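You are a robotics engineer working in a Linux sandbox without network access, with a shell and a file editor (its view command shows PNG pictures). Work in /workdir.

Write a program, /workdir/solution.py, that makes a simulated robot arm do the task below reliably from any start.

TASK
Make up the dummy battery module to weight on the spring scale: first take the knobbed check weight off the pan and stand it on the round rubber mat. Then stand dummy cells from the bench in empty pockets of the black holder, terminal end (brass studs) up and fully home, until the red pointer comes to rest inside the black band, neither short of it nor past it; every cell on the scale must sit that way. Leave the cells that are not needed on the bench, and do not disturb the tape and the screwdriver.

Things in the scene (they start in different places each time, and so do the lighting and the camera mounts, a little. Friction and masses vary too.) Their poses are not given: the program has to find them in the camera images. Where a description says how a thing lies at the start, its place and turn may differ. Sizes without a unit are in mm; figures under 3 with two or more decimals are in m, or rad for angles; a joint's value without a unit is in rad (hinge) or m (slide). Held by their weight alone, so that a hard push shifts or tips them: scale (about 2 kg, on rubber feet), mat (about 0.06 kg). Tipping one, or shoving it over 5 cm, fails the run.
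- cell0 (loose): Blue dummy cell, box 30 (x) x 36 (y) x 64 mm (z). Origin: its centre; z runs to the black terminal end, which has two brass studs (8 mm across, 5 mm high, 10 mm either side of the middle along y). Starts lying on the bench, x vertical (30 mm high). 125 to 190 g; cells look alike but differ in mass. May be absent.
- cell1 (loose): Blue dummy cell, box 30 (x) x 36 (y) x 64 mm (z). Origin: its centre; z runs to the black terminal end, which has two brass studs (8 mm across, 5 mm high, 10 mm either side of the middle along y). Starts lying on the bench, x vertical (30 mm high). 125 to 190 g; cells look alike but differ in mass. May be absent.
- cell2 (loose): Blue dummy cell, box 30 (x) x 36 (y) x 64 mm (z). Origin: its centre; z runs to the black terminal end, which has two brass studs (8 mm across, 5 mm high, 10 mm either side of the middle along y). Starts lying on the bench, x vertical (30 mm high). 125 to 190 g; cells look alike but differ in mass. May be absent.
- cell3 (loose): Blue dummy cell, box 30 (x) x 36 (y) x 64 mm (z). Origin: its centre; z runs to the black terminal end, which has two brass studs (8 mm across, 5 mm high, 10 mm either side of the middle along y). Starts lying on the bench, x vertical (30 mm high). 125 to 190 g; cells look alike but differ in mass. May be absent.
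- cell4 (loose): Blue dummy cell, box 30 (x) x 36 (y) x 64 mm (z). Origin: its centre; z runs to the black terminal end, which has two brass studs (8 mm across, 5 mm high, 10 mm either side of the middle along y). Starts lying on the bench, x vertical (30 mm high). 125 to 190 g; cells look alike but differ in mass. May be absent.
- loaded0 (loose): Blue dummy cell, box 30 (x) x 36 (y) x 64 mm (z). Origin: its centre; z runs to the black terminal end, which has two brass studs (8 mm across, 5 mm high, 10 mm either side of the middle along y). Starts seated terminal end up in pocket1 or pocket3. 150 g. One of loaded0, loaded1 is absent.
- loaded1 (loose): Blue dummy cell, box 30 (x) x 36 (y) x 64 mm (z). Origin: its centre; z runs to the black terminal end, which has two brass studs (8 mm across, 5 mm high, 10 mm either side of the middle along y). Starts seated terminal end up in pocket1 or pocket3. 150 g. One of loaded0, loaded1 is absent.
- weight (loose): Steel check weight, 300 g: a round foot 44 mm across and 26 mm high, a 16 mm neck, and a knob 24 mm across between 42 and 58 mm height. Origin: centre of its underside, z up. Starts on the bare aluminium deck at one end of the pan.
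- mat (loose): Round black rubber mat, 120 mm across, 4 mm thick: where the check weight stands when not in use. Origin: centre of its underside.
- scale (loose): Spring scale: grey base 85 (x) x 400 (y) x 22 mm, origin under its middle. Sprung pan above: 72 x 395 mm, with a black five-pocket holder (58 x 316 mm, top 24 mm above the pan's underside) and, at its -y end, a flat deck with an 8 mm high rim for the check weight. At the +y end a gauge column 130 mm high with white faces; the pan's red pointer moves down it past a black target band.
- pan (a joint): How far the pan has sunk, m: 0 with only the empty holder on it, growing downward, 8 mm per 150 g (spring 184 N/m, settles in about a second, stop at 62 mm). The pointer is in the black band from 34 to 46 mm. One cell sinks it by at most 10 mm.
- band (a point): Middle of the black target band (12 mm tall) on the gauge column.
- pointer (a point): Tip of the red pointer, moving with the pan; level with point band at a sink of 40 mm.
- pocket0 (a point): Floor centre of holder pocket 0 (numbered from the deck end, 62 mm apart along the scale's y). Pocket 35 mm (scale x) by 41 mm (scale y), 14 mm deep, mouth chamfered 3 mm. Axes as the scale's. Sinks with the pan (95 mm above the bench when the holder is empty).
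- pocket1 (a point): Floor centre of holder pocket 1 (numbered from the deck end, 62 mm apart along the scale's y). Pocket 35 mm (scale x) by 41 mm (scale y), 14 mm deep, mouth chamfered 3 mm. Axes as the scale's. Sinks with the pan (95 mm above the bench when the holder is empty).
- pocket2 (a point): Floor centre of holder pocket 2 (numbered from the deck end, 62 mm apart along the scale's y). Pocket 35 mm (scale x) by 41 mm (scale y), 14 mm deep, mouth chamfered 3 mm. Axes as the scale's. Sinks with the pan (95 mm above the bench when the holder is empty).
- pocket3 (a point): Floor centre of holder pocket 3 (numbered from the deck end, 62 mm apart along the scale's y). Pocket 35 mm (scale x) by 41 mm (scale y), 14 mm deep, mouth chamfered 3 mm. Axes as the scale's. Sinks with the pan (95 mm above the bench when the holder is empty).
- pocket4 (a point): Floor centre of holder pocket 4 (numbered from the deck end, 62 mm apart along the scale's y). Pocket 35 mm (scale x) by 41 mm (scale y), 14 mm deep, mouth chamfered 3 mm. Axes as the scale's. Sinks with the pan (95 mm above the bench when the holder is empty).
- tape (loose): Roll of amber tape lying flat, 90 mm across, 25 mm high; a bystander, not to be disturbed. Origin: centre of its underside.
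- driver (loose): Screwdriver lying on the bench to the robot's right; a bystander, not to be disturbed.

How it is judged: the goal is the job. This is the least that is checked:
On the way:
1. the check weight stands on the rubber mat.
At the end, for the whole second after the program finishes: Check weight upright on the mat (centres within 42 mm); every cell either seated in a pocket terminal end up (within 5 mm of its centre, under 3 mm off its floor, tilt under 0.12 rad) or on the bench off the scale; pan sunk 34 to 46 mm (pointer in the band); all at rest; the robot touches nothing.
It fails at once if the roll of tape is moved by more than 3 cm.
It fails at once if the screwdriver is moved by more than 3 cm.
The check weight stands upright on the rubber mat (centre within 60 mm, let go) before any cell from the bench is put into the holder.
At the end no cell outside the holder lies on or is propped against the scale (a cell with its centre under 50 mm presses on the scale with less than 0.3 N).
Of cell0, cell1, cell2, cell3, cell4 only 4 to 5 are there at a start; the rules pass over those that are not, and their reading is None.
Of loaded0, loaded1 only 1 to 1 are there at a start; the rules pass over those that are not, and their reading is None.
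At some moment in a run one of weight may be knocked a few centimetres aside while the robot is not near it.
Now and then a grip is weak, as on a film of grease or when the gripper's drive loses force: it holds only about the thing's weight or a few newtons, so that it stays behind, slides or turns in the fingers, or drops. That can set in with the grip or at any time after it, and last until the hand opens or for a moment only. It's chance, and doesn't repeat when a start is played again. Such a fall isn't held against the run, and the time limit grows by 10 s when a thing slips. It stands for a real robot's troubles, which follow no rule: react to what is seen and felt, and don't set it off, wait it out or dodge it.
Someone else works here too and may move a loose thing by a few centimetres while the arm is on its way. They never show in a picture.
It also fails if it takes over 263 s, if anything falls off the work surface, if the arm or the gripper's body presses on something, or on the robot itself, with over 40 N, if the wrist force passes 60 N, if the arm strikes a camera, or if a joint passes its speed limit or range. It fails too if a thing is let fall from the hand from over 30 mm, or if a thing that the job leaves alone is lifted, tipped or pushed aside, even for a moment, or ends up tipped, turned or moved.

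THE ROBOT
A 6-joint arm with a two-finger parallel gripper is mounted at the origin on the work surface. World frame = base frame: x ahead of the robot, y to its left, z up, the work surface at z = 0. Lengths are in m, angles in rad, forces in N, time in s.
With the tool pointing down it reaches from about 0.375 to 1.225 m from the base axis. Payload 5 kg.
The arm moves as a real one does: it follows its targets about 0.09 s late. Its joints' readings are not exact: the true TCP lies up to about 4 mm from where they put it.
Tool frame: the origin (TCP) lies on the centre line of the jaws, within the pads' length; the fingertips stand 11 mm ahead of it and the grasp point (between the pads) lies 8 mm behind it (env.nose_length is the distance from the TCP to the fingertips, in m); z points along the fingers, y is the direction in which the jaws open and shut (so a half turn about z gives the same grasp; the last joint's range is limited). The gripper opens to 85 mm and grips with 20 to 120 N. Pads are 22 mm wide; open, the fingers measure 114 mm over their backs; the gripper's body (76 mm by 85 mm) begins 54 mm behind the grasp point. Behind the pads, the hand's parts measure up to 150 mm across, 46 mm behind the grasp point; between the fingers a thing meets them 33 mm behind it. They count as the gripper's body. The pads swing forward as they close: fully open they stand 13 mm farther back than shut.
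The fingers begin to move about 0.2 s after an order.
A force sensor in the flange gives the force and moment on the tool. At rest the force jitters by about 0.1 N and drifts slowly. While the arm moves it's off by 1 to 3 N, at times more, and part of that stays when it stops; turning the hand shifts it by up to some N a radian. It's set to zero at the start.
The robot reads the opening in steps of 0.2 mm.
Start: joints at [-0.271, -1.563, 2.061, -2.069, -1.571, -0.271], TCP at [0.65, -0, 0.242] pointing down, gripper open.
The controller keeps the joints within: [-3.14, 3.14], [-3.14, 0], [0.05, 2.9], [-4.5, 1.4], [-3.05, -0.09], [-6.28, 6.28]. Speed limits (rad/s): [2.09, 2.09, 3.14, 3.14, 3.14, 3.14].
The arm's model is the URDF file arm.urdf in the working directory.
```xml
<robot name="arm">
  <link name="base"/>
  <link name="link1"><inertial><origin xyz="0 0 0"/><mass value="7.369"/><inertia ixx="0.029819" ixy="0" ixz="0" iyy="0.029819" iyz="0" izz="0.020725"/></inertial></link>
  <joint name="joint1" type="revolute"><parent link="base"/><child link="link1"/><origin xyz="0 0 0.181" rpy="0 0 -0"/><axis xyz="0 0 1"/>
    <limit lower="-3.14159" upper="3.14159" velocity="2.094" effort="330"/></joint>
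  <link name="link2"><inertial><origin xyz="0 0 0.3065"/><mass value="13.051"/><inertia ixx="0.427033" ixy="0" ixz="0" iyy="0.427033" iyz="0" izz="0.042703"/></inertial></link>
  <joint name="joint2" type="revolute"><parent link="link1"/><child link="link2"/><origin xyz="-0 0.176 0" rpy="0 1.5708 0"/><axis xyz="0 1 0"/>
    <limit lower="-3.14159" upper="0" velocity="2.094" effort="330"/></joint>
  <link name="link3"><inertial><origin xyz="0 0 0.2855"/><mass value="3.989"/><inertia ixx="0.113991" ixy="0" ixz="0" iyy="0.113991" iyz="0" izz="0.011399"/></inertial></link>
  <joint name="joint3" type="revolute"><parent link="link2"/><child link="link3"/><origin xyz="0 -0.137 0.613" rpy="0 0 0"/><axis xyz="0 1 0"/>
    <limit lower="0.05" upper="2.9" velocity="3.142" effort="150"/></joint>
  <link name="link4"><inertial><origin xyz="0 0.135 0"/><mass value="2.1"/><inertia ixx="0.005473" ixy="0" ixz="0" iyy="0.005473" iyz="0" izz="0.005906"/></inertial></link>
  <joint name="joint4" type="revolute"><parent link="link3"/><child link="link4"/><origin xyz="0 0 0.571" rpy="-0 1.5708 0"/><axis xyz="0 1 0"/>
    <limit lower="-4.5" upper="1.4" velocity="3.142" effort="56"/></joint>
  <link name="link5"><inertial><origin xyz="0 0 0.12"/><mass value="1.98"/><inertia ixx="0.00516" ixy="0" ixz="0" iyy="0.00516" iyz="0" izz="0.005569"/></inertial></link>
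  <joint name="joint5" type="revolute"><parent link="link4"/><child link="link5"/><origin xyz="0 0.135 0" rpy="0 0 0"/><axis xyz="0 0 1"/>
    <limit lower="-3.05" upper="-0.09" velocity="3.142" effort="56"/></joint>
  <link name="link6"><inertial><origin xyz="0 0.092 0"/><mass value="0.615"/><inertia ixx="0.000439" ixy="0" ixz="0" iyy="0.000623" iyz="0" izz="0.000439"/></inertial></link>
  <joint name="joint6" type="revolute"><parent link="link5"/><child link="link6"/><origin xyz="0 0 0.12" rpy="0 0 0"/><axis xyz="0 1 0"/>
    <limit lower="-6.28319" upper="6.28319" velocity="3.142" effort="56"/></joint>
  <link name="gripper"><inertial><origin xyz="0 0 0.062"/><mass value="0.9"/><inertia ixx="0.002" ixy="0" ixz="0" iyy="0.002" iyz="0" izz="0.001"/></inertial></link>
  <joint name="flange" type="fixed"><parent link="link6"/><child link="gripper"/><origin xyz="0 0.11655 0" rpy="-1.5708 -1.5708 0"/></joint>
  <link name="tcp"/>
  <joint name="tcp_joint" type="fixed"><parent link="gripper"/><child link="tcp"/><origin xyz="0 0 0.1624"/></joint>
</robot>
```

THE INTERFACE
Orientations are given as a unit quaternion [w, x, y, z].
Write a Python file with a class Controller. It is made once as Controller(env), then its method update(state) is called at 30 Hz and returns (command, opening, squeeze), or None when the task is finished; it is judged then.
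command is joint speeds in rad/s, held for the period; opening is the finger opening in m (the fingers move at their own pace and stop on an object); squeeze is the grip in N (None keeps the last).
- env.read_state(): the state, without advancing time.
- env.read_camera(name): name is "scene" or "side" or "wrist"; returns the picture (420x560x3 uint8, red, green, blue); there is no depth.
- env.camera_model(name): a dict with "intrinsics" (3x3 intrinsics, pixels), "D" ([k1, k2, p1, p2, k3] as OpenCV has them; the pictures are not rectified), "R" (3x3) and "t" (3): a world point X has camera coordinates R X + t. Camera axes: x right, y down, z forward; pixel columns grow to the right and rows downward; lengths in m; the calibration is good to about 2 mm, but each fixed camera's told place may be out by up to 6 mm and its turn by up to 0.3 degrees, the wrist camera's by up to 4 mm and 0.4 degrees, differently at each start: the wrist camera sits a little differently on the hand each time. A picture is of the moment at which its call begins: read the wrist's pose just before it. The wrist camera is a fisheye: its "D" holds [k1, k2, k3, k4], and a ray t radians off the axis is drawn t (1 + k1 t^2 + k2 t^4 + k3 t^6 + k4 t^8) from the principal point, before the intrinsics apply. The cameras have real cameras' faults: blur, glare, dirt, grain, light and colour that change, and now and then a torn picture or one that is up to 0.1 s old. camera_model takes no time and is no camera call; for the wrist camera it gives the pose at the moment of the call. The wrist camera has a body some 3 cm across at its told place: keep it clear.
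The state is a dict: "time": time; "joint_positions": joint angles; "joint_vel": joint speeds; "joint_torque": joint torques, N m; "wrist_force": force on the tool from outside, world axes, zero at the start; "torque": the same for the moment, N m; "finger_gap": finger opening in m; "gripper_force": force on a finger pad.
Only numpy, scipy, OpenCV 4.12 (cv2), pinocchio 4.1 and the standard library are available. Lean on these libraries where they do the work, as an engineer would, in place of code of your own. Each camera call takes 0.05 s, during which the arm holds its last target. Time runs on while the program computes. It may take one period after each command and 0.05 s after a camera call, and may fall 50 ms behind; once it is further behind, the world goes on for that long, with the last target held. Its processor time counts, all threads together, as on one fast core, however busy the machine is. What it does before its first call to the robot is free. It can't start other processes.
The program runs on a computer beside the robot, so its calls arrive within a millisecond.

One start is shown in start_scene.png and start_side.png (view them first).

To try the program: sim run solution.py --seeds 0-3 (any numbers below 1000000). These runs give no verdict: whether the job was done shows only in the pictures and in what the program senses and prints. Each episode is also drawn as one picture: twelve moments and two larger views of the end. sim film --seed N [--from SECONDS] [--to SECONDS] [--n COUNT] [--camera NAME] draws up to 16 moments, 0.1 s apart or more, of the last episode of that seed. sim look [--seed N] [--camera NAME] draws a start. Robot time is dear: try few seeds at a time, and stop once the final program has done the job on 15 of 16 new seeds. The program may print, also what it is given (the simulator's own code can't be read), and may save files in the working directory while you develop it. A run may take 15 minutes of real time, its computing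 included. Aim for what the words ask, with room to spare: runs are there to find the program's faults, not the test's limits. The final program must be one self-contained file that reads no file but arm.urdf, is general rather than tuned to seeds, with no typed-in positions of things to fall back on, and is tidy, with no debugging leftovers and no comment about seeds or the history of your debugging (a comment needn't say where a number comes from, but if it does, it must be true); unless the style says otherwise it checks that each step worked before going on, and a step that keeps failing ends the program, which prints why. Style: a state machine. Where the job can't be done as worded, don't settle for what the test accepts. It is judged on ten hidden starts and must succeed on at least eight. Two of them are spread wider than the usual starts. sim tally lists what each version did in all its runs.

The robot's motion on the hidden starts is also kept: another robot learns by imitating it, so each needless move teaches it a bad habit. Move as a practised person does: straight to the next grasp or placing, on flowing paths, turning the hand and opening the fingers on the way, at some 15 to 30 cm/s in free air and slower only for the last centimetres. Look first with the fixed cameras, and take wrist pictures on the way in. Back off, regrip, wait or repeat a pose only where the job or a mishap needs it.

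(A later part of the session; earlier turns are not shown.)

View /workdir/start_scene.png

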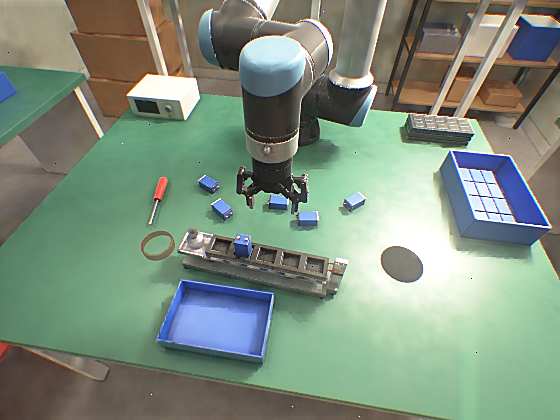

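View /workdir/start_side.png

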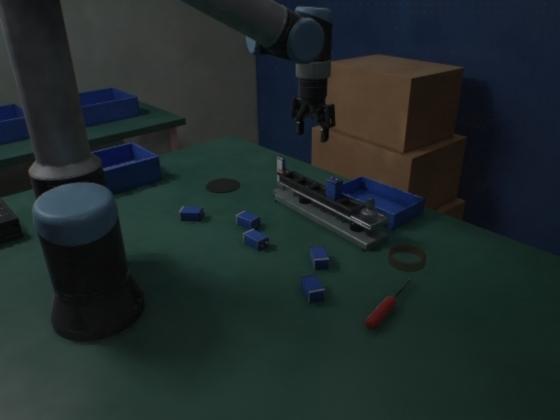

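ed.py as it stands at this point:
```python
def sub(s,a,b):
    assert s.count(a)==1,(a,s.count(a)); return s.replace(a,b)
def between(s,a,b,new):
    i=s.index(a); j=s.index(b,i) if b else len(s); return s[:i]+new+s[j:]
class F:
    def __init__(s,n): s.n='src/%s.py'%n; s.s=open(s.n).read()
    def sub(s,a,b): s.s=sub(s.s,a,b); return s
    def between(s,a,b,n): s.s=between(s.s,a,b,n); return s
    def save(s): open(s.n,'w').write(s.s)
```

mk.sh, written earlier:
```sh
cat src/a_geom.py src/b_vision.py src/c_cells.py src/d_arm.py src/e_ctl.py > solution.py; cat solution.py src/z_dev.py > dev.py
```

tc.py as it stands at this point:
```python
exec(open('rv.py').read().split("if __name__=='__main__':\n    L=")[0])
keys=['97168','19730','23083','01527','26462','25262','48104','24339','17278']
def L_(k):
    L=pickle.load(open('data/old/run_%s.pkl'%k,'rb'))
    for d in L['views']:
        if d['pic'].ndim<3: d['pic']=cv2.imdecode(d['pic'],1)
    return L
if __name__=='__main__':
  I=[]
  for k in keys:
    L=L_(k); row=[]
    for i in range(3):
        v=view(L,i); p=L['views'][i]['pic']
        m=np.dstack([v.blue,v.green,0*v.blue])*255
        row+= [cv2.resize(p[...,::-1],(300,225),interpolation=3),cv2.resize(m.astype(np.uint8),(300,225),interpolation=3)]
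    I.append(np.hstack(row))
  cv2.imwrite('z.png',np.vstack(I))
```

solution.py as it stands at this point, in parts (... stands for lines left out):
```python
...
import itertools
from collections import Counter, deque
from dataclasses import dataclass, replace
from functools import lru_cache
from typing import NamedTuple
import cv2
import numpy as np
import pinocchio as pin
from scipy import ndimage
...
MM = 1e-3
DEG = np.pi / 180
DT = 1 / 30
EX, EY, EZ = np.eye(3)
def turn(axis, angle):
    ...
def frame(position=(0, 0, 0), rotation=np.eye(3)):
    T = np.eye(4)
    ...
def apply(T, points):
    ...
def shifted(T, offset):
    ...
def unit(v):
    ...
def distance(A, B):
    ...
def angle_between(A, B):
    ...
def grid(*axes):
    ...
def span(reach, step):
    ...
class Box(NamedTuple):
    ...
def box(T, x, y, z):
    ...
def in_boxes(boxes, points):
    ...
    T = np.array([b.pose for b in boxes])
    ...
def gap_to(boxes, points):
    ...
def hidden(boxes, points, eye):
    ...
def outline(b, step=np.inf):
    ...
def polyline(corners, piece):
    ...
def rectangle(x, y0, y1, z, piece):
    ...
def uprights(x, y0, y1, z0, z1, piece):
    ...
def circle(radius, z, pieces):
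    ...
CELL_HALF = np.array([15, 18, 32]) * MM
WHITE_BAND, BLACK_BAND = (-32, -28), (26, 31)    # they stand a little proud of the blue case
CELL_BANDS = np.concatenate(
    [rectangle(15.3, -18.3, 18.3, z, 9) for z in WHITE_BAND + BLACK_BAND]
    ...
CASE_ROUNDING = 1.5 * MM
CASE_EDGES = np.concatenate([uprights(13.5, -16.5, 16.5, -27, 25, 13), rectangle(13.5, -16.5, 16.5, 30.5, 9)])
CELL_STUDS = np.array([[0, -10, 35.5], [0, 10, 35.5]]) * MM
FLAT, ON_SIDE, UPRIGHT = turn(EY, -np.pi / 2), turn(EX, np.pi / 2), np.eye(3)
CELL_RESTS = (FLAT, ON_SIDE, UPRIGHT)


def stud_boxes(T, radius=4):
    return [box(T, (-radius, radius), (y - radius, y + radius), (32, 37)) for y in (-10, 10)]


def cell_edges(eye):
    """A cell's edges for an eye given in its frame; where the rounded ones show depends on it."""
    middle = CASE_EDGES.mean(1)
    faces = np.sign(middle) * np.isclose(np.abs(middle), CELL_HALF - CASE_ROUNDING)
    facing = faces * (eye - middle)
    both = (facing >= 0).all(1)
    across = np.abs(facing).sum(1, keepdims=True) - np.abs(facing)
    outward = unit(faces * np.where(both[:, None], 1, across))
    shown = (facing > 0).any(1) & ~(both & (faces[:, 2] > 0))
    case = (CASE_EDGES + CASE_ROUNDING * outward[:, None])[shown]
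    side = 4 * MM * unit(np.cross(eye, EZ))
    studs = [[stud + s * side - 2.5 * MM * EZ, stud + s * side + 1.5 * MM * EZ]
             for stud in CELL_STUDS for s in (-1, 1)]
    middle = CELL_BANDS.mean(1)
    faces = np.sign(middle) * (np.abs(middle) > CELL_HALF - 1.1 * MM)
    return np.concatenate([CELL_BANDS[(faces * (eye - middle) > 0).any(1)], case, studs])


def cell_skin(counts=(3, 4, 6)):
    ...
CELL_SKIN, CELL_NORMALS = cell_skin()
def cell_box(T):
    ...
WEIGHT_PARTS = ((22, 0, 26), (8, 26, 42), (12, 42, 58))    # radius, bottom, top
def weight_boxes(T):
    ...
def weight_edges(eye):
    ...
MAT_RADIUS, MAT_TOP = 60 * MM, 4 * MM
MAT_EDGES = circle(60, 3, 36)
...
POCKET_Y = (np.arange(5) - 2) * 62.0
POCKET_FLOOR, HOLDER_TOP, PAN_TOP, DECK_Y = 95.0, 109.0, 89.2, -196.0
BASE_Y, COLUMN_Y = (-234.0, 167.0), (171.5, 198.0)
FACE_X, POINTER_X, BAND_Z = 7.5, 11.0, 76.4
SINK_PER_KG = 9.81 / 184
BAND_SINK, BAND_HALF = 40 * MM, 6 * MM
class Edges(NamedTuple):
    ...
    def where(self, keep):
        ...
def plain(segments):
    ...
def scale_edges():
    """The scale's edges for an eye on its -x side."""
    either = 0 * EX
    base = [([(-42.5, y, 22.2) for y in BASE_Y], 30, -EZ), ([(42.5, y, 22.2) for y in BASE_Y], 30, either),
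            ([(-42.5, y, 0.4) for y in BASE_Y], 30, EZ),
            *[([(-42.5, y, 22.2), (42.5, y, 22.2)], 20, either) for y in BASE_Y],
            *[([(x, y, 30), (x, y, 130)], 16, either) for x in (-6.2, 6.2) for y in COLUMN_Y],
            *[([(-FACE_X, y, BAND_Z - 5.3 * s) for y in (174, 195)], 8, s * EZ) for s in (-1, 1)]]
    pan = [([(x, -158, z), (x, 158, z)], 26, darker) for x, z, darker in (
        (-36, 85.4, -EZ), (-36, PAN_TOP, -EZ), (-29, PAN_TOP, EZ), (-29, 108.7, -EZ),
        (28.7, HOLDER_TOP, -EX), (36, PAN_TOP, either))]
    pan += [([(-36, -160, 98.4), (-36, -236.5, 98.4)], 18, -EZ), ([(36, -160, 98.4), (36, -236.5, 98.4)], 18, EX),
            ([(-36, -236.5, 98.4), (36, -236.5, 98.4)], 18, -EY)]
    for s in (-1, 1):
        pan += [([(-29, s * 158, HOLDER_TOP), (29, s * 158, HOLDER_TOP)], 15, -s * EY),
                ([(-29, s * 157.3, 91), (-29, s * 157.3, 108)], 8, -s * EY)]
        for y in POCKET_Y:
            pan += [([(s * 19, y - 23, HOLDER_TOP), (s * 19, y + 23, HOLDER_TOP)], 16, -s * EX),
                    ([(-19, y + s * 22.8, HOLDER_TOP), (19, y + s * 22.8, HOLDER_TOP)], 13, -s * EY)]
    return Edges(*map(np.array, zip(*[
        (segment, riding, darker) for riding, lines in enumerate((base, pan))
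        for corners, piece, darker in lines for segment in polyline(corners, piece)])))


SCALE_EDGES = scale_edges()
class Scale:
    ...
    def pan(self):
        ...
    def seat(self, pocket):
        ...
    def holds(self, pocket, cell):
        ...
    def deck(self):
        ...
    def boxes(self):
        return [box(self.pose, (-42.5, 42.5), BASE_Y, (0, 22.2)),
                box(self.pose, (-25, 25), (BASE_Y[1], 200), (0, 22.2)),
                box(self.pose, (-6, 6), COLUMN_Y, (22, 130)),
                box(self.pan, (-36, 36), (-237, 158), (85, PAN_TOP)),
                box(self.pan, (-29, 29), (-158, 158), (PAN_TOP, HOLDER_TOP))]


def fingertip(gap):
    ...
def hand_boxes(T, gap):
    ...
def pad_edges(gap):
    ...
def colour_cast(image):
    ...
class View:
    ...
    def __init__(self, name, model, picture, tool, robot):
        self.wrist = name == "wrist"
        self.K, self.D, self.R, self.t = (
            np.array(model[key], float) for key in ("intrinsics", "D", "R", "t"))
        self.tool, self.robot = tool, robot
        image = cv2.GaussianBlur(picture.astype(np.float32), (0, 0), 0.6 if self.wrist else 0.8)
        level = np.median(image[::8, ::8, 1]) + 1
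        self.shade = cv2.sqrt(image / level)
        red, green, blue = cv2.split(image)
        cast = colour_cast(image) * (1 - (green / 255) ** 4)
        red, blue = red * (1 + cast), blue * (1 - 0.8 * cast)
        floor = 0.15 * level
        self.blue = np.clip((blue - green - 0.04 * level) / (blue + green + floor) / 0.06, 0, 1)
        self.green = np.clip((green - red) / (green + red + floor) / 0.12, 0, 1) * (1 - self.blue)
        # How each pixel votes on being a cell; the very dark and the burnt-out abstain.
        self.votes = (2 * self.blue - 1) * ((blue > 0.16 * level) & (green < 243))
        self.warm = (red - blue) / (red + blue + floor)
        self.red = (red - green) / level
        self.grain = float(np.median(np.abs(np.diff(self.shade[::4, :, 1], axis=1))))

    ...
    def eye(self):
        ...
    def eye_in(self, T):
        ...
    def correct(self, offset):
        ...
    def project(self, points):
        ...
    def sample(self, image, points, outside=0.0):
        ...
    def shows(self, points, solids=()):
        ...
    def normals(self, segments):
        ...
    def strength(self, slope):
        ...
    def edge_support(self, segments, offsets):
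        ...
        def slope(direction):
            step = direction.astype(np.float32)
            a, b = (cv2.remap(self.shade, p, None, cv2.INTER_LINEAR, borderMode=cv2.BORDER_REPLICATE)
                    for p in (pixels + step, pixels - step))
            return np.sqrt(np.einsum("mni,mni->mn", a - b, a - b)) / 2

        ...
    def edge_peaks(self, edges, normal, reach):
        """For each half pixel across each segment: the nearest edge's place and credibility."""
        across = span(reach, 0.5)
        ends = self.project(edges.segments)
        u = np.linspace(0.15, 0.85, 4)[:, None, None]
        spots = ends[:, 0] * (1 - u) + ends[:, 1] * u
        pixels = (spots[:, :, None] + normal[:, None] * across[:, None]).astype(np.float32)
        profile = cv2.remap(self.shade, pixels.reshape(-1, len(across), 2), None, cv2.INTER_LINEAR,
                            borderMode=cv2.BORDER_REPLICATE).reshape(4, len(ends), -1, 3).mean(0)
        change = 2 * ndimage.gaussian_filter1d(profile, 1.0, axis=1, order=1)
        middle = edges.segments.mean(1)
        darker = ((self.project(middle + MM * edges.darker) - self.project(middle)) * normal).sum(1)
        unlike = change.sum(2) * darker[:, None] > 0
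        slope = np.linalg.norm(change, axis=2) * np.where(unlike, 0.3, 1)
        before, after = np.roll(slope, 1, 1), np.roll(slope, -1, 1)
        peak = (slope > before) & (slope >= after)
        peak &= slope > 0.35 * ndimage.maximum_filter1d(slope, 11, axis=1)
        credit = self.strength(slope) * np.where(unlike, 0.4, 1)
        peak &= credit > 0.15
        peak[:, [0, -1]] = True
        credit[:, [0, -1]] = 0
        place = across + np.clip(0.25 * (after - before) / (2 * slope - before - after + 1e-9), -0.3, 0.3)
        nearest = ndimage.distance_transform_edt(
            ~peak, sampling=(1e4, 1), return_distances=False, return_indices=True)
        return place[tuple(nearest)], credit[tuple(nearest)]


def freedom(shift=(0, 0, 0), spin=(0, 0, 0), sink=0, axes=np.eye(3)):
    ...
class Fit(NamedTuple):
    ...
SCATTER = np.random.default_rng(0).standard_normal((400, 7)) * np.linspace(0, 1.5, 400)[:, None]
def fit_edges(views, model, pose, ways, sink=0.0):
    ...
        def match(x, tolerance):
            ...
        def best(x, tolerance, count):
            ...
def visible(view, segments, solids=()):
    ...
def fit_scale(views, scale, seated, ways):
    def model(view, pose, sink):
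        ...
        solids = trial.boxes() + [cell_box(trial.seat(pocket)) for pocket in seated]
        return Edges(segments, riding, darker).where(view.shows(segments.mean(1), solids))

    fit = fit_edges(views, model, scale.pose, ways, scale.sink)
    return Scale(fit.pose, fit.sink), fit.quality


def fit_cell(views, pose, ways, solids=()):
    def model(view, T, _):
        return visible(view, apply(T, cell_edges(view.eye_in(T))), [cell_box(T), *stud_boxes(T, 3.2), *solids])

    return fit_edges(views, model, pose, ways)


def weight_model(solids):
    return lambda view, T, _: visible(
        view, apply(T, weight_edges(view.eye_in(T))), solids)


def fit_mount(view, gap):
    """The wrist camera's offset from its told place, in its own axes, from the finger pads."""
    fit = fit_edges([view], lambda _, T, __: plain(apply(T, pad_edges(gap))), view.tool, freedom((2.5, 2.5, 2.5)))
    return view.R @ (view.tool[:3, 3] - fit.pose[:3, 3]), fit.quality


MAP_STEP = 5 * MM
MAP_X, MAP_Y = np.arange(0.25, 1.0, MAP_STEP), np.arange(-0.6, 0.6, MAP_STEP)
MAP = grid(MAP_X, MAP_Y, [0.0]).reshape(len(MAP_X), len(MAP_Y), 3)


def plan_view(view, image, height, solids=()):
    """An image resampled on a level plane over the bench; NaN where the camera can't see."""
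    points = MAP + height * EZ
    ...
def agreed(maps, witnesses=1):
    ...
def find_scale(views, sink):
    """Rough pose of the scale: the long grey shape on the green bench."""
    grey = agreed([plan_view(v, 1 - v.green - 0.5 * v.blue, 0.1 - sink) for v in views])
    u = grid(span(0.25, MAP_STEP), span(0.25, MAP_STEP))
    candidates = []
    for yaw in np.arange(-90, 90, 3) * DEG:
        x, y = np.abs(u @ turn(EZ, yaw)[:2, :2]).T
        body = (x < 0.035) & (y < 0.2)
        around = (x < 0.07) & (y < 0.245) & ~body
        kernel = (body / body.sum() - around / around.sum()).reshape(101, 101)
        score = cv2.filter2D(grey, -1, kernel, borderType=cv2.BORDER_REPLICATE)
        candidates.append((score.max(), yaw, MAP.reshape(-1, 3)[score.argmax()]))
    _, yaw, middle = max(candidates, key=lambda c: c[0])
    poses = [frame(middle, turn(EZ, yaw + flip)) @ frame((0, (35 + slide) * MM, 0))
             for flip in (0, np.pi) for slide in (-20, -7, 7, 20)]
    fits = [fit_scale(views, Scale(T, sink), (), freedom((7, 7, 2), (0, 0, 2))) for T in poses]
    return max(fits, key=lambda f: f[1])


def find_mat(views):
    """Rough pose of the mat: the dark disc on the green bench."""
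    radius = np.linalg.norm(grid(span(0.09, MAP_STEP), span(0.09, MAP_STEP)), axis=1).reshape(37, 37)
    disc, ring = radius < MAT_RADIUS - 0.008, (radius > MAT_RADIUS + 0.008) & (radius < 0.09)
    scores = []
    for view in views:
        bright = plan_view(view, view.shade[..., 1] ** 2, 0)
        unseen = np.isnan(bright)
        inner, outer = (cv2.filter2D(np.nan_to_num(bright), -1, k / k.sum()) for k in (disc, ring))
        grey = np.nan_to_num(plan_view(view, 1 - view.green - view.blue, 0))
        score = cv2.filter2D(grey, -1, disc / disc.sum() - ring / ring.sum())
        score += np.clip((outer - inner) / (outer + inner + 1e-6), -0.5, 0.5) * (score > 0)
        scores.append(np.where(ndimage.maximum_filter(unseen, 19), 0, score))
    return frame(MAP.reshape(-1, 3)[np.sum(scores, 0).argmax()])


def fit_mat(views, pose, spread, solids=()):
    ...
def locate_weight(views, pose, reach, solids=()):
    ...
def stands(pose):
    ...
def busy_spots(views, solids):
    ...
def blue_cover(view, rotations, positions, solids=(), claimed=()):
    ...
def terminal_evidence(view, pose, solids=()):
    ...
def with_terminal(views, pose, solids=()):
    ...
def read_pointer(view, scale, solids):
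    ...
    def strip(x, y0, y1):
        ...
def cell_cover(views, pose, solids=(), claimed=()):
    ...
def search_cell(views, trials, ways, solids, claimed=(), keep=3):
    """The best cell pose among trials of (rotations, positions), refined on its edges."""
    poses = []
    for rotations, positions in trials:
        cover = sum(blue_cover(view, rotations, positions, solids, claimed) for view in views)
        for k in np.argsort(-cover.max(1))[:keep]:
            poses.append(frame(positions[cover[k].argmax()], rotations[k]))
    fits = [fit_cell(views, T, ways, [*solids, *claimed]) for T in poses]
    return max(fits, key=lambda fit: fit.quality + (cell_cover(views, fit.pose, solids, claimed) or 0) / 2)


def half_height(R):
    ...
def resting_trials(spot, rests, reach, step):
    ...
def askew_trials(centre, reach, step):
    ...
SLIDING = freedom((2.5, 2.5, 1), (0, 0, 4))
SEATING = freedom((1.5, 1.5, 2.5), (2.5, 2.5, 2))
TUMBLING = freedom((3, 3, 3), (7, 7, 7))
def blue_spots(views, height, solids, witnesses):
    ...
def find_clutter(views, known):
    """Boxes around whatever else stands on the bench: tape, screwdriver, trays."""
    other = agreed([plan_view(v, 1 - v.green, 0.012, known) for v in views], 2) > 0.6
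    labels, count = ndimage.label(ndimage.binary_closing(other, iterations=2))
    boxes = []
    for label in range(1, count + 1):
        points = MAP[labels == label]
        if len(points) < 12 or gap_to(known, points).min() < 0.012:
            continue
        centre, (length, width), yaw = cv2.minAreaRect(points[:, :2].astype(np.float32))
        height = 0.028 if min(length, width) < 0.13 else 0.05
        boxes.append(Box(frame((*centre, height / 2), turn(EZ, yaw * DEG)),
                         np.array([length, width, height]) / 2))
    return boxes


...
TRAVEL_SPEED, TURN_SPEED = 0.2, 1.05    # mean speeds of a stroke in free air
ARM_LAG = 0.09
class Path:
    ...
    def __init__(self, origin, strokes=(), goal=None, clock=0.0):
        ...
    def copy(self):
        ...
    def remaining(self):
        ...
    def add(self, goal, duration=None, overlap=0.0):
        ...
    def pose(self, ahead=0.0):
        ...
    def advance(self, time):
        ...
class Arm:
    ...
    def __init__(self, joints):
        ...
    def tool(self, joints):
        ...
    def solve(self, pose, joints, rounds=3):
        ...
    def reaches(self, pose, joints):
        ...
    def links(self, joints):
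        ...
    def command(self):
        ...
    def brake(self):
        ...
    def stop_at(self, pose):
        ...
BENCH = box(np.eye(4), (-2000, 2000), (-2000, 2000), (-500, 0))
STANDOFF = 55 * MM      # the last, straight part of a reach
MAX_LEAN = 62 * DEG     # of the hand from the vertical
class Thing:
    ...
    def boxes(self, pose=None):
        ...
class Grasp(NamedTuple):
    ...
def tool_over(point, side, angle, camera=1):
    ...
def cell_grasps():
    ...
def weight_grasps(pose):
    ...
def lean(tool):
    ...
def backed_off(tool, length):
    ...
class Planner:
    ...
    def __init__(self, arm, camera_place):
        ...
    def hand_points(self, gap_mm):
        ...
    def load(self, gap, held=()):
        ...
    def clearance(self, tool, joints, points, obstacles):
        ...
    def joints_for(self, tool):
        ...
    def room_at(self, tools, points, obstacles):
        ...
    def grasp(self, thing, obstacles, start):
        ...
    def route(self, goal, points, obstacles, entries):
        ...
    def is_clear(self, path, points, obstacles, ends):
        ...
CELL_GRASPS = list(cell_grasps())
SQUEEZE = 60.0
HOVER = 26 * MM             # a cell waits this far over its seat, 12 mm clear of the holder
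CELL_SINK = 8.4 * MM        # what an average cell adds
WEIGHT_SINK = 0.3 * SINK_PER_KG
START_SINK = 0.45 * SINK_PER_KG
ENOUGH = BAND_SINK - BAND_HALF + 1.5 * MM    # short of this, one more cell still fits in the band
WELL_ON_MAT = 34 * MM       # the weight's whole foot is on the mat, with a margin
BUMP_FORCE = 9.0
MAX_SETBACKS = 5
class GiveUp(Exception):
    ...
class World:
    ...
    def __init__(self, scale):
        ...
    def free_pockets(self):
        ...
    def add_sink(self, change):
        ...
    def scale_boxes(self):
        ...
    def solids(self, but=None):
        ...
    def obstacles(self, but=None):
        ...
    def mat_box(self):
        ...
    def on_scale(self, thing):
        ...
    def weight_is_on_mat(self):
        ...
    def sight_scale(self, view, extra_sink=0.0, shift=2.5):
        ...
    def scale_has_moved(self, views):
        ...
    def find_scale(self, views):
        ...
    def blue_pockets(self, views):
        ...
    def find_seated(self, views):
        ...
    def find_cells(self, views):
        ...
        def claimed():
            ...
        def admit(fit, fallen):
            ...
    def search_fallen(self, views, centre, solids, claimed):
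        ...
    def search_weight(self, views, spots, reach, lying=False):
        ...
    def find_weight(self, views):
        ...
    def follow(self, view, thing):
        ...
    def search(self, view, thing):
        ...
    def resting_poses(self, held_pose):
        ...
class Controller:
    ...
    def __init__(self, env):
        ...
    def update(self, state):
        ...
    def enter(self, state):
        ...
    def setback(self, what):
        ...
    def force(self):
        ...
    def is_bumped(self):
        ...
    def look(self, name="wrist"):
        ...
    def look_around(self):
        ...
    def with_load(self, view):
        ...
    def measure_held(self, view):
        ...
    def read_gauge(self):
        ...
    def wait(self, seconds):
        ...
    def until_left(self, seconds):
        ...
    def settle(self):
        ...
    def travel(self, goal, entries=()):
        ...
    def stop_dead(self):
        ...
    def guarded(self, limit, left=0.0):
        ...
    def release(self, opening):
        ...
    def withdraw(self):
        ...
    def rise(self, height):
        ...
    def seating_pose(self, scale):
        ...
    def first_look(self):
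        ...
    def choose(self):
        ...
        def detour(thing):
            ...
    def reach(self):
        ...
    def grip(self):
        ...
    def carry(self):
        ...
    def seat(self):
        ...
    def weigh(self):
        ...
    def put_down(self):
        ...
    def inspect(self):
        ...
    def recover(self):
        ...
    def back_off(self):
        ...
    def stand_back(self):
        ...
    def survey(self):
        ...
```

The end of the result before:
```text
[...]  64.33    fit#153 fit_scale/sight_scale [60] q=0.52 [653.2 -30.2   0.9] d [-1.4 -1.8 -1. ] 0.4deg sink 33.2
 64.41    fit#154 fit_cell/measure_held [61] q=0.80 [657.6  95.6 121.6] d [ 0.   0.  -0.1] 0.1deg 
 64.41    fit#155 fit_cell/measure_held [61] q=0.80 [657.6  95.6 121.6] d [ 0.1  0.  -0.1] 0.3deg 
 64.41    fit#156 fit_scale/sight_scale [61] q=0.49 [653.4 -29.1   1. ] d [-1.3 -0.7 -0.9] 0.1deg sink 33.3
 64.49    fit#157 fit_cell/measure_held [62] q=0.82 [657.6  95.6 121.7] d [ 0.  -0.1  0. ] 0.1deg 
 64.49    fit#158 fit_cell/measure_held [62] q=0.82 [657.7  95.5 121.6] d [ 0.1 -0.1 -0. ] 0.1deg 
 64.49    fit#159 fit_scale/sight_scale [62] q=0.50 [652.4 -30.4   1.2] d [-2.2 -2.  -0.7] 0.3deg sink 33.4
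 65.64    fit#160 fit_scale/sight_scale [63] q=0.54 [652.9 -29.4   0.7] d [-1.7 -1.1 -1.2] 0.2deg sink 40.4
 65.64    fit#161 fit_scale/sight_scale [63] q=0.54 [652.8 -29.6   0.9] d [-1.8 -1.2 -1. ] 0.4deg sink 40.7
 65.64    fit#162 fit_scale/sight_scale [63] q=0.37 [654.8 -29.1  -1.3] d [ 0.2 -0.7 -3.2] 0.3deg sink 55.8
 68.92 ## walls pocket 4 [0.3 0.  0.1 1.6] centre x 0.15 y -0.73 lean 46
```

```bash
cd /workdir && cat > p2.py <<'E'
from ed import *
a=F('a_geom')
a.sub("""def cell_edges(eye):""","""def cell_edges(eye):""")
a.sub("(-42.5, y, 22.2) for y in BASE_Y], 30, -EZ), ([(42.5, y, 22.2)","(-42.5, y, 20.8) for y in BASE_Y], 30, -EZ), ([(42.5, y, 20.8)")
a.sub("(-42.5, y, 0.4)","(-42.5, y, -0.7)").sub("[(-42.5, y, 22.2), (42.5, y, 22.2)]","[(-42.5, y, 20.8), (42.5, y, 20.8)]")
a.sub("BASE_Y, (0, 22.2)","BASE_Y, (0, 21)").sub("200), (0, 22.2)","200), (0, 21)").sub("COLUMN_Y, (22, 130)","COLUMN_Y, (21, 130)")
a.save()
b=F('b_vision')
b.sub("np.clip((green - red) / (green + red + floor) / 0.12, 0, 1)","np.clip((green - red - 0.02 * level) / (green + red + floor) / 0.1, 0, 1)")
b.between("    candidates = []\n    for yaw in np.arange(-90","def find_mat",'''    yaws, scores = np.arange(-90, 90, 3) * DEG, []
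    for yaw in yaws:
        x, y = np.abs(u @ turn(EZ, yaw)[:2, :2]).T
        body = (x < 0.035) & (y < 0.2)
        around = (x < 0.07) & (y < 0.245) & ~body
        kernel = (body / body.sum() - around / around.sum()).reshape(101, 101)
        scores.append(cv2.filter2D(grey, -1, kernel, borderType=cv2.BORDER_CONSTANT))
    scores, fits = np.array(scores), []
    while len(fits) < 24 and all(quality < 0.55 for _, quality in fits):
        k, i, j = np.unravel_index(scores.argmax(), scores.shape)
        scores[:, np.linalg.norm(MAP - MAP[i, j], axis=2) < 0.03] = -1
        for flip, slide in itertools.product((0, np.pi), (15, 28, 42, 55)):
            pose = frame(MAP[i, j], turn(EZ, yaws[k] + flip)) @ frame(slide * MM * EY)
            fits.append(fit_scale(views, Scale(pose, sink), (), freedom((7, 7, 2), (0, 0, 2))))
    return max(fits, key=lambda fit: fit[1])


''')
b.sub("1 - v.green - 0.5 * v.blue","1 - v.green - 0.8 * v.blue")
b.between("def fit_cell(","def weight_model",'''def fit_cell(views, pose, ways, solids=(), ends_known=True):
    def model(view, T, _):
        segments = cell_edges(view.eye_in(T))
        z = (segments[..., 2] / MM).round(2)
        darker = np.isin(z, (WHITE_BAND[1], BLACK_BAND[0])).all(1) * 1.0 - (z == BLACK_BAND[1]).all(1)
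        darker *= (z[:, 0] == z[:, 1]) * ends_known
        edges = plain(apply(T, segments))._replace(darker=np.outer(darker, T[:3, 2]))
        return edges.where(view.shows(edges.segments.mean(1), [cell_box(T), *stud_boxes(T, 3.2), *solids]))

    return fit_edges(views, model, pose, ways)


''')
b.save()
c=F('c_cells')
c.sub("""    fits = [fit_cell(views, T, ways, [*solids, *claimed]) for T in poses]
    return max(fits, key=lambda fit: fit.quality + (cell_cover(views, fit.pose, solids, claimed) or 0) / 2)
""","""    screens = [*solids, *claimed]
    fits = [fit_cell(views, T, ways, screens, ends_known=False) for T in poses]
    best = max(fits, key=lambda fit: fit.quality + (cell_cover(views, fit.pose, solids, claimed) or 0) / 2)
    return fit_cell(views, with_terminal(views, best.pose, screens), ways, screens)
""").save()
E
python3 p2.py; sh mk.sh
cat > tl.py <<'E'
exec(open('tc.py').read().split("if __name__=='__main__':\n  I=")[0])
class Env:
    def __init__(s,L): s.L=L; s.i={'wrist':0,'scene':1,'side':2}
    def read_state(s): return dict(s.L['ticks'][0],joint_positions=[-0.271,-1.563,2.061,-2.069,-1.571,-0.271]) if 0 else s.L['ticks'][0]
    def camera_model(s,n): return s.L['views'][s.i[n]]['model']
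    def read_camera(s,n): return s.L['views'][s.i[n]]['pic']
def start(L):
    c=Controller(Env(L))
    try: next(c.activity)
    except StopIteration: pass
    return c
if __name__=='__main__':
  I=[]
  for k in (sys.argv[1:] or keys):
    L=L_(k) if k in keys else load(k); t=time.process_time(); c=start(L); w=c.world; print(k,'%.2fs'%(time.process_time()-t),w.scale.pose[:3,3]*1e3,w.seated,len(w.cells),len(w.clutter))
    V=c.look_around(); print('  sink',[ (round(f[0].sink*1e3,1),round(f[1],2)) for f in [fit_scale(vv,w.scale,w.seated,freedom((2,2,2),(0,0,.5),3)) for vv in ([V[0]],[V[1]],[V[2]],V)]], 'cells q',[round(fit_cell(V,x.pose,SLIDING,w.scale_boxes()).quality,2) for x in w.cells],[round(fit_cell(V,x.pose@frame(rotation=turn(EX,np.pi)),SLIDING,w.scale_boxes()).quality,2) for x in w.cells])
    im=L['views'][1]['pic'][...,::-1].copy(); im=cv2.resize(im,None,fx=2,fy=2)
    for b in w.clutter+w.solids()+[w.mat_box()]: cv2.polylines(im,[cv2.convexHull((V[1].project(outline(b))*2).astype(np.int32))],True,(0,255,255),1)
    I.append(im[200:720,180:1080])
  sheet([cv2.resize(i,None,fx=.72,fy=.72,interpolation=3) for i in I],3)
E
python3 tl.py
```

View /workdir/z.png

```text
0.0 s: the scale, the weight or the mat was not found
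97168 0.72s [992.56 373.52   1.68] [] 0 0
  sink [(np.float64(22.2), np.float64(0.27)), (np.float64(23.8), np.float64(0.79)), (np.float64(21.4), np.float64(0.06)), (np.float64(20.9), np.float64(0.26))] cells q [] []
19730 1.04s [606.81  -5.48  -2.2 ] [3] 5 6
  sink [(np.float64(20.5), np.float64(0.75)), (np.float64(21.6), np.float64(0.82)), (np.float64(22.8), np.float64(0.75)), (np.float64(21.0), np.float64(0.75))] cells q [np.float64(0.84), np.float64(0.81), np.float64(0.69), np.float64(0.76), np.float64(0.68)] [np.float64(0.67), np.float64(0.74), np.float64(0.61), np.float64(0.66), np.float64(0.62)]
23083 0.87s [646.87 -44.61   2.04] [1] 4 6
  sink [(np.float64(24.4), np.float64(0.8)), (np.float64(23.1), np.float64(0.9)), (np.float64(24.1), np.float64(0.75)), (np.float64(23.7), np.float64(0.81))] cells q [np.float64(0.81), np.float64(0.79), np.float64(0.79), np.float64(0.76)] [np.float64(0.7), np.float64(0.71), np.float64(0.66), np.float64(0.66)]
01527 0.89s [649.65  28.25  -0.34] [1] 5 6
  sink [(np.float64(23.9), np.float64(0.8)), (np.float64(22.4), np.float64(0.87)), (np.float64(23.9), np.float64(0.65)), (np.float64(23.0), np.float64(0.78))] cells q [np.float64(0.82), np.float64(0.84), np.float64(0.77), np.float64(0.78), np.float64(0.72)] [np.float64(0.7), np.float64(0.7), np.float64(0.68), np.float64(0.73), np.float64(0.67)]
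0.0 s: the scale, the weight or the mat was not found
26462 0.71s [992.52 375.78  -0.14] [] 0 0
  sink [(np.float64(20.0), np.float64(0.25)), (np.float64(24.6), np.float64(0.83)), (np.float64(22.6), np.float64(0.23)), (np.float64(21.4), np.float64(0.3))] cells q [] []
0.0 s: the scale, the weight or the mat was not found
25262 0.71s [975.   379.32   0.33] [] 0 0
  sink [(np.float64(26.0), np.float64(0.24)), (np.float64(23.8), np.float64(0.85)), (np.float64(24.1), np.float64(0.07)), (np.float64(26.1), np.float64(0.21))] cells q [] []
48104 1.09s [654.63 -28.38   1.93] [3] 4 6
  sink [(np.float64(23.7), np.float64(0.73)), (np.float64(21.4), np.float64(0.81)), (np.float64(21.6), np.float64(0.69)), (np.float64(21.4), np.float64(0.74))] cells q [np.float64(0.79), np.float64(0.66), np.float64(0.71), np.float64(0.76)] [np.float64(0.66), np.float64(0.62), np.float64(0.61), np.float64(0.63)]
24339 1.22s [641.01  18.38   0.79] [1] 3 8
  sink [(np.float64(23.6), np.float64(0.82)), (np.float64(21.5), np.float64(0.83)), (np.float64(22.6), np.float64(0.65)), (np.float64(22.2), np.float64(0.76))] cells q [np.float64(0.77), np.float64(0.71), np.float64(0.73)] [np.float64(0.68), np.float64(0.63), np.float64(0.68)]
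17278 0.75s [626.66   4.67  -2.12] [1] 5 6
  sink [(np.float64(23.2), np.float64(0.8)), (np.float64(22.7), np.float64(0.79)), (np.float64(21.4), np.float64(0.72)), (np.float64(21.2), np.float64(0.75))] cells q [np.float64(0.81), np.float64(0.75), np.float64(0.77), np.float64(0.75), np.float64(0.61)] [np.float64(0.65), np.float64(0.64), np.float64(0.68), np.float64(0.62), np.float64(0.53)]
```

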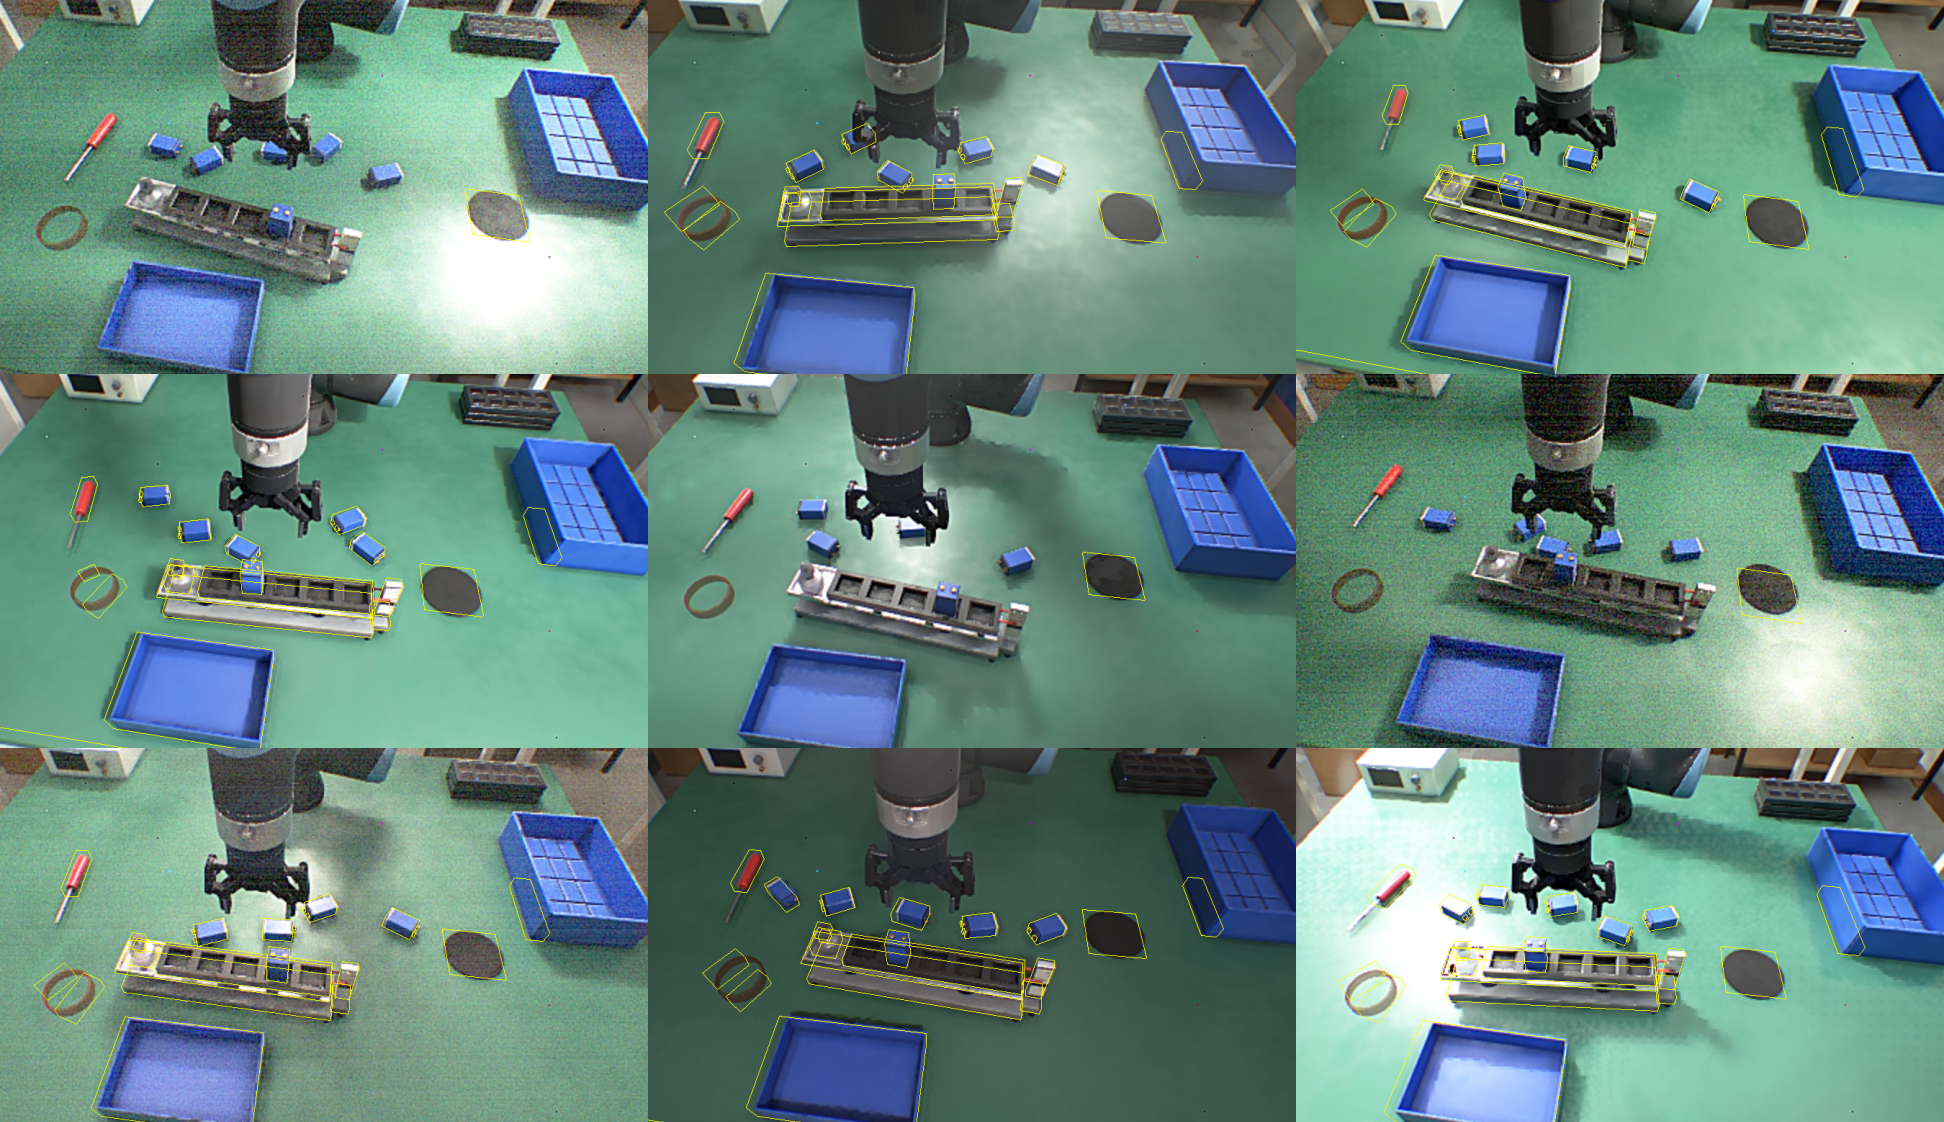

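```bash
cd /workdir && cat > p3.py <<'E'
from ed import *
b=F('b_vision')
b.sub("cv2.BORDER_CONSTANT","cv2.BORDER_REPLICATE").sub("0.1 - sink) for v in views])","0.1 - sink) for v in views], 2)").sub("np.arange(0.25, 1.0, MAP_STEP)","np.arange(0.25, 0.94, MAP_STEP)").save()
c=F('c_cells')
c.between("    labels, count = ndimage.label(ndimage.binary_closing","",'''    labels, count = ndimage.label(ndimage.binary_dilation(other, iterations=2))
    boxes = []
    for label in range(1, count + 1):
        points = MAP[other & (labels == label)]
        if len(points) < 12 or gap_to(known, points).min() < 0.012:
            continue
        centre, size, yaw = cv2.minAreaRect(points[:, :2].astype(np.float32))
        size = np.array(size)
        if size.min() < 0.035 and 0.06 < size.max() < 0.13:
            size[size.argmax()] += 0.2    # a handle: the thin shaft may be at either end
        height = 0.028 if size.min() < 0.13 else 0.05
        boxes.append(Box(frame((*centre, height / 2), turn(EZ, yaw * DEG)), np.r_[size, height] / 2))
    return boxes
''').save()
E
python3 p3.py; sh mk.sh; sed -i 's/round(f\[0\].sink\*1e3,1),round(f\[1\],2)/float(round(f[0].sink*1e3,1)),float(round(f[1],2))/; s/\[round(fit_cell/[(lambda a,b:float(round(a,b)))(fit_cell/g' tl.py; python3 tl.py
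cat > tq.py <<'E'
exec(open('tl.py').read().split("if __name__=='__main__':\n  I=")[0])
sc=search_cell
def search_cell(views,trials,ways,solids,claimed=(),keep=3):
    f=sc(views,trials,ways,solids,claimed,keep); print(trials[0][1].mean(0)*1e3,f.pose[:3,3]*1e3,round(f.quality,2),[cell_cover([v],f.pose,solids,claimed) for v in views],[round(fit_cell([v],f.pose,ways,solids).quality,2) for v in views]); return f
start(L_(sys.argv[1]))
E
python3 tq.py 24339
```

```text
97168 0.94s [661.52 -23.17  -0.21] [3] 5 4
  sink [(23.0, 0.81), (20.3, 0.75), (22.3, 0.68), (21.1, 0.75)] cells q [0.8, 0.71, 0.65, 0.69, 0.75] [0.7, 0.61, 0.57, 0.58, 0.62]
19730 0.89s [606.81  -5.48  -2.2 ] [3] 5 4
  sink [(20.5, 0.75), (21.6, 0.82), (22.8, 0.75), (21.0, 0.75)] cells q [0.84, 0.81, 0.69, 0.76, 0.68] [0.67, 0.74, 0.61, 0.66, 0.62]
23083 0.86s [646.87 -44.61   2.04] [1] 4 4
  sink [(24.4, 0.8), (23.1, 0.9), (24.1, 0.75), (23.7, 0.81)] cells q [0.81, 0.79, 0.79, 0.76] [0.7, 0.71, 0.66, 0.66]
01527 0.91s [649.65  28.25  -0.34] [1] 5 4
  sink [(23.9, 0.8), (22.4, 0.87), (23.9, 0.65), (23.0, 0.78)] cells q [0.82, 0.84, 0.77, 0.78, 0.72] [0.7, 0.7, 0.68, 0.73, 0.67]
26462 0.84s [655.19  19.41  -0.29] [3] 4 4
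  sink [(23.5, 0.8), (21.7, 0.89), (21.2, 0.55), (21.4, 0.76)] cells q [0.76, 0.69, 0.73, 0.71] [0.66, 0.65, 0.63, 0.63]
25262 0.83s [622.44  59.85   0.36] [1] 5 4
  sink [(23.6, 0.7), (21.2, 0.79), (23.2, 0.72), (22.3, 0.73)] cells q [0.78, 0.7, 0.78, 0.75, 0.75] [0.7, 0.6, 0.67, 0.65, 0.66]
48104 0.77s [654.63 -28.38   1.93] [3] 4 4
  sink [(23.7, 0.73), (21.4, 0.81), (21.6, 0.69), (21.4, 0.74)] cells q [0.79, 0.66, 0.71, 0.76] [0.66, 0.62, 0.61, 0.63]
24339 0.96s [641.01  18.38   0.79] [1] 3 7
  sink [(23.6, 0.82), (21.5, 0.83), (22.6, 0.65), (22.2, 0.76)] cells q [0.77, 0.71, 0.73] [0.68, 0.63, 0.68]
17278 0.86s [626.66   4.67  -2.12] [1] 5 4
  sink [(23.2, 0.8), (22.7, 0.79), (21.4, 0.72), (21.2, 0.75)] cells q [0.81, 0.75, 0.77, 0.75, 0.61] [0.65, 0.64, 0.68, 0.62, 0.53]
[ 795. -195.   15.] [ 780.33 -181.67   13.73] 0.35 [np.float64(0.9947478288911425), np.float64(0.9999999999999997), np.float64(0.9868582773254508)] [np.float64(0.37), np.float64(0.37), np.float64(0.4)]
[ 870. -195.   15.] [ 872.86 -197.51   14.89] 0.27 [np.float64(1.0000000000000002), np.float64(0.9935591137711182), np.float64(0.9585857113666003)] [np.float64(0.23), np.float64(0.36), np.float64(0.38)]
[875. -15.  15.] [885.97 -13.65  14.83] 0.33 [np.float64(1.0000000000000009), np.float64(0.9988179201567235), np.float64(0.8183653998483967)] [np.float64(0.37), np.float64(0.52), np.float64(0.2)]
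[785. -60.  15.] [781.62 -52.96  14.7 ] 0.21 [np.float64(1.0000000000000002), np.float64(1.0), np.float64(0.7051118601321348)] [np.float64(0.23), np.float64(0.17), np.float64(0.44)]
[500. 100.  15.] [502.52  99.51  15.54] 0.77 [np.float64(0.9020499216523725), np.float64(0.8655924139999553), np.float64(0.36798780303227097)] [np.float64(0.8), np.float64(0.91), np.float64(0.66)]
[795.  -5.  15.] [813.64  -2.22  15.15] 0.28 [np.float64(0.9999999999999999), np.float64(0.9687336828420632), np.float64(0.6907891417032267)] [np.float64(0.22), np.float64(0.38), np.float64(0.38)]
[490. 235.  15.] [494.93 237.66  14.96] 0.71 [np.float64(0.6597256807508071), np.float64(0.8616773190593577), np.float64(0.29886272748341886)] [np.float64(0.68), np.float64(0.79), np.float64(0.68)]
[ 460. -215.   15.] [ 470.84 -209.35   16.09] 0.74 [None, np.float64(0.9479172888801028), np.float64(0.21614425210947136)] [np.float64(0.91), np.float64(0.89), np.float64(0.67)]
```

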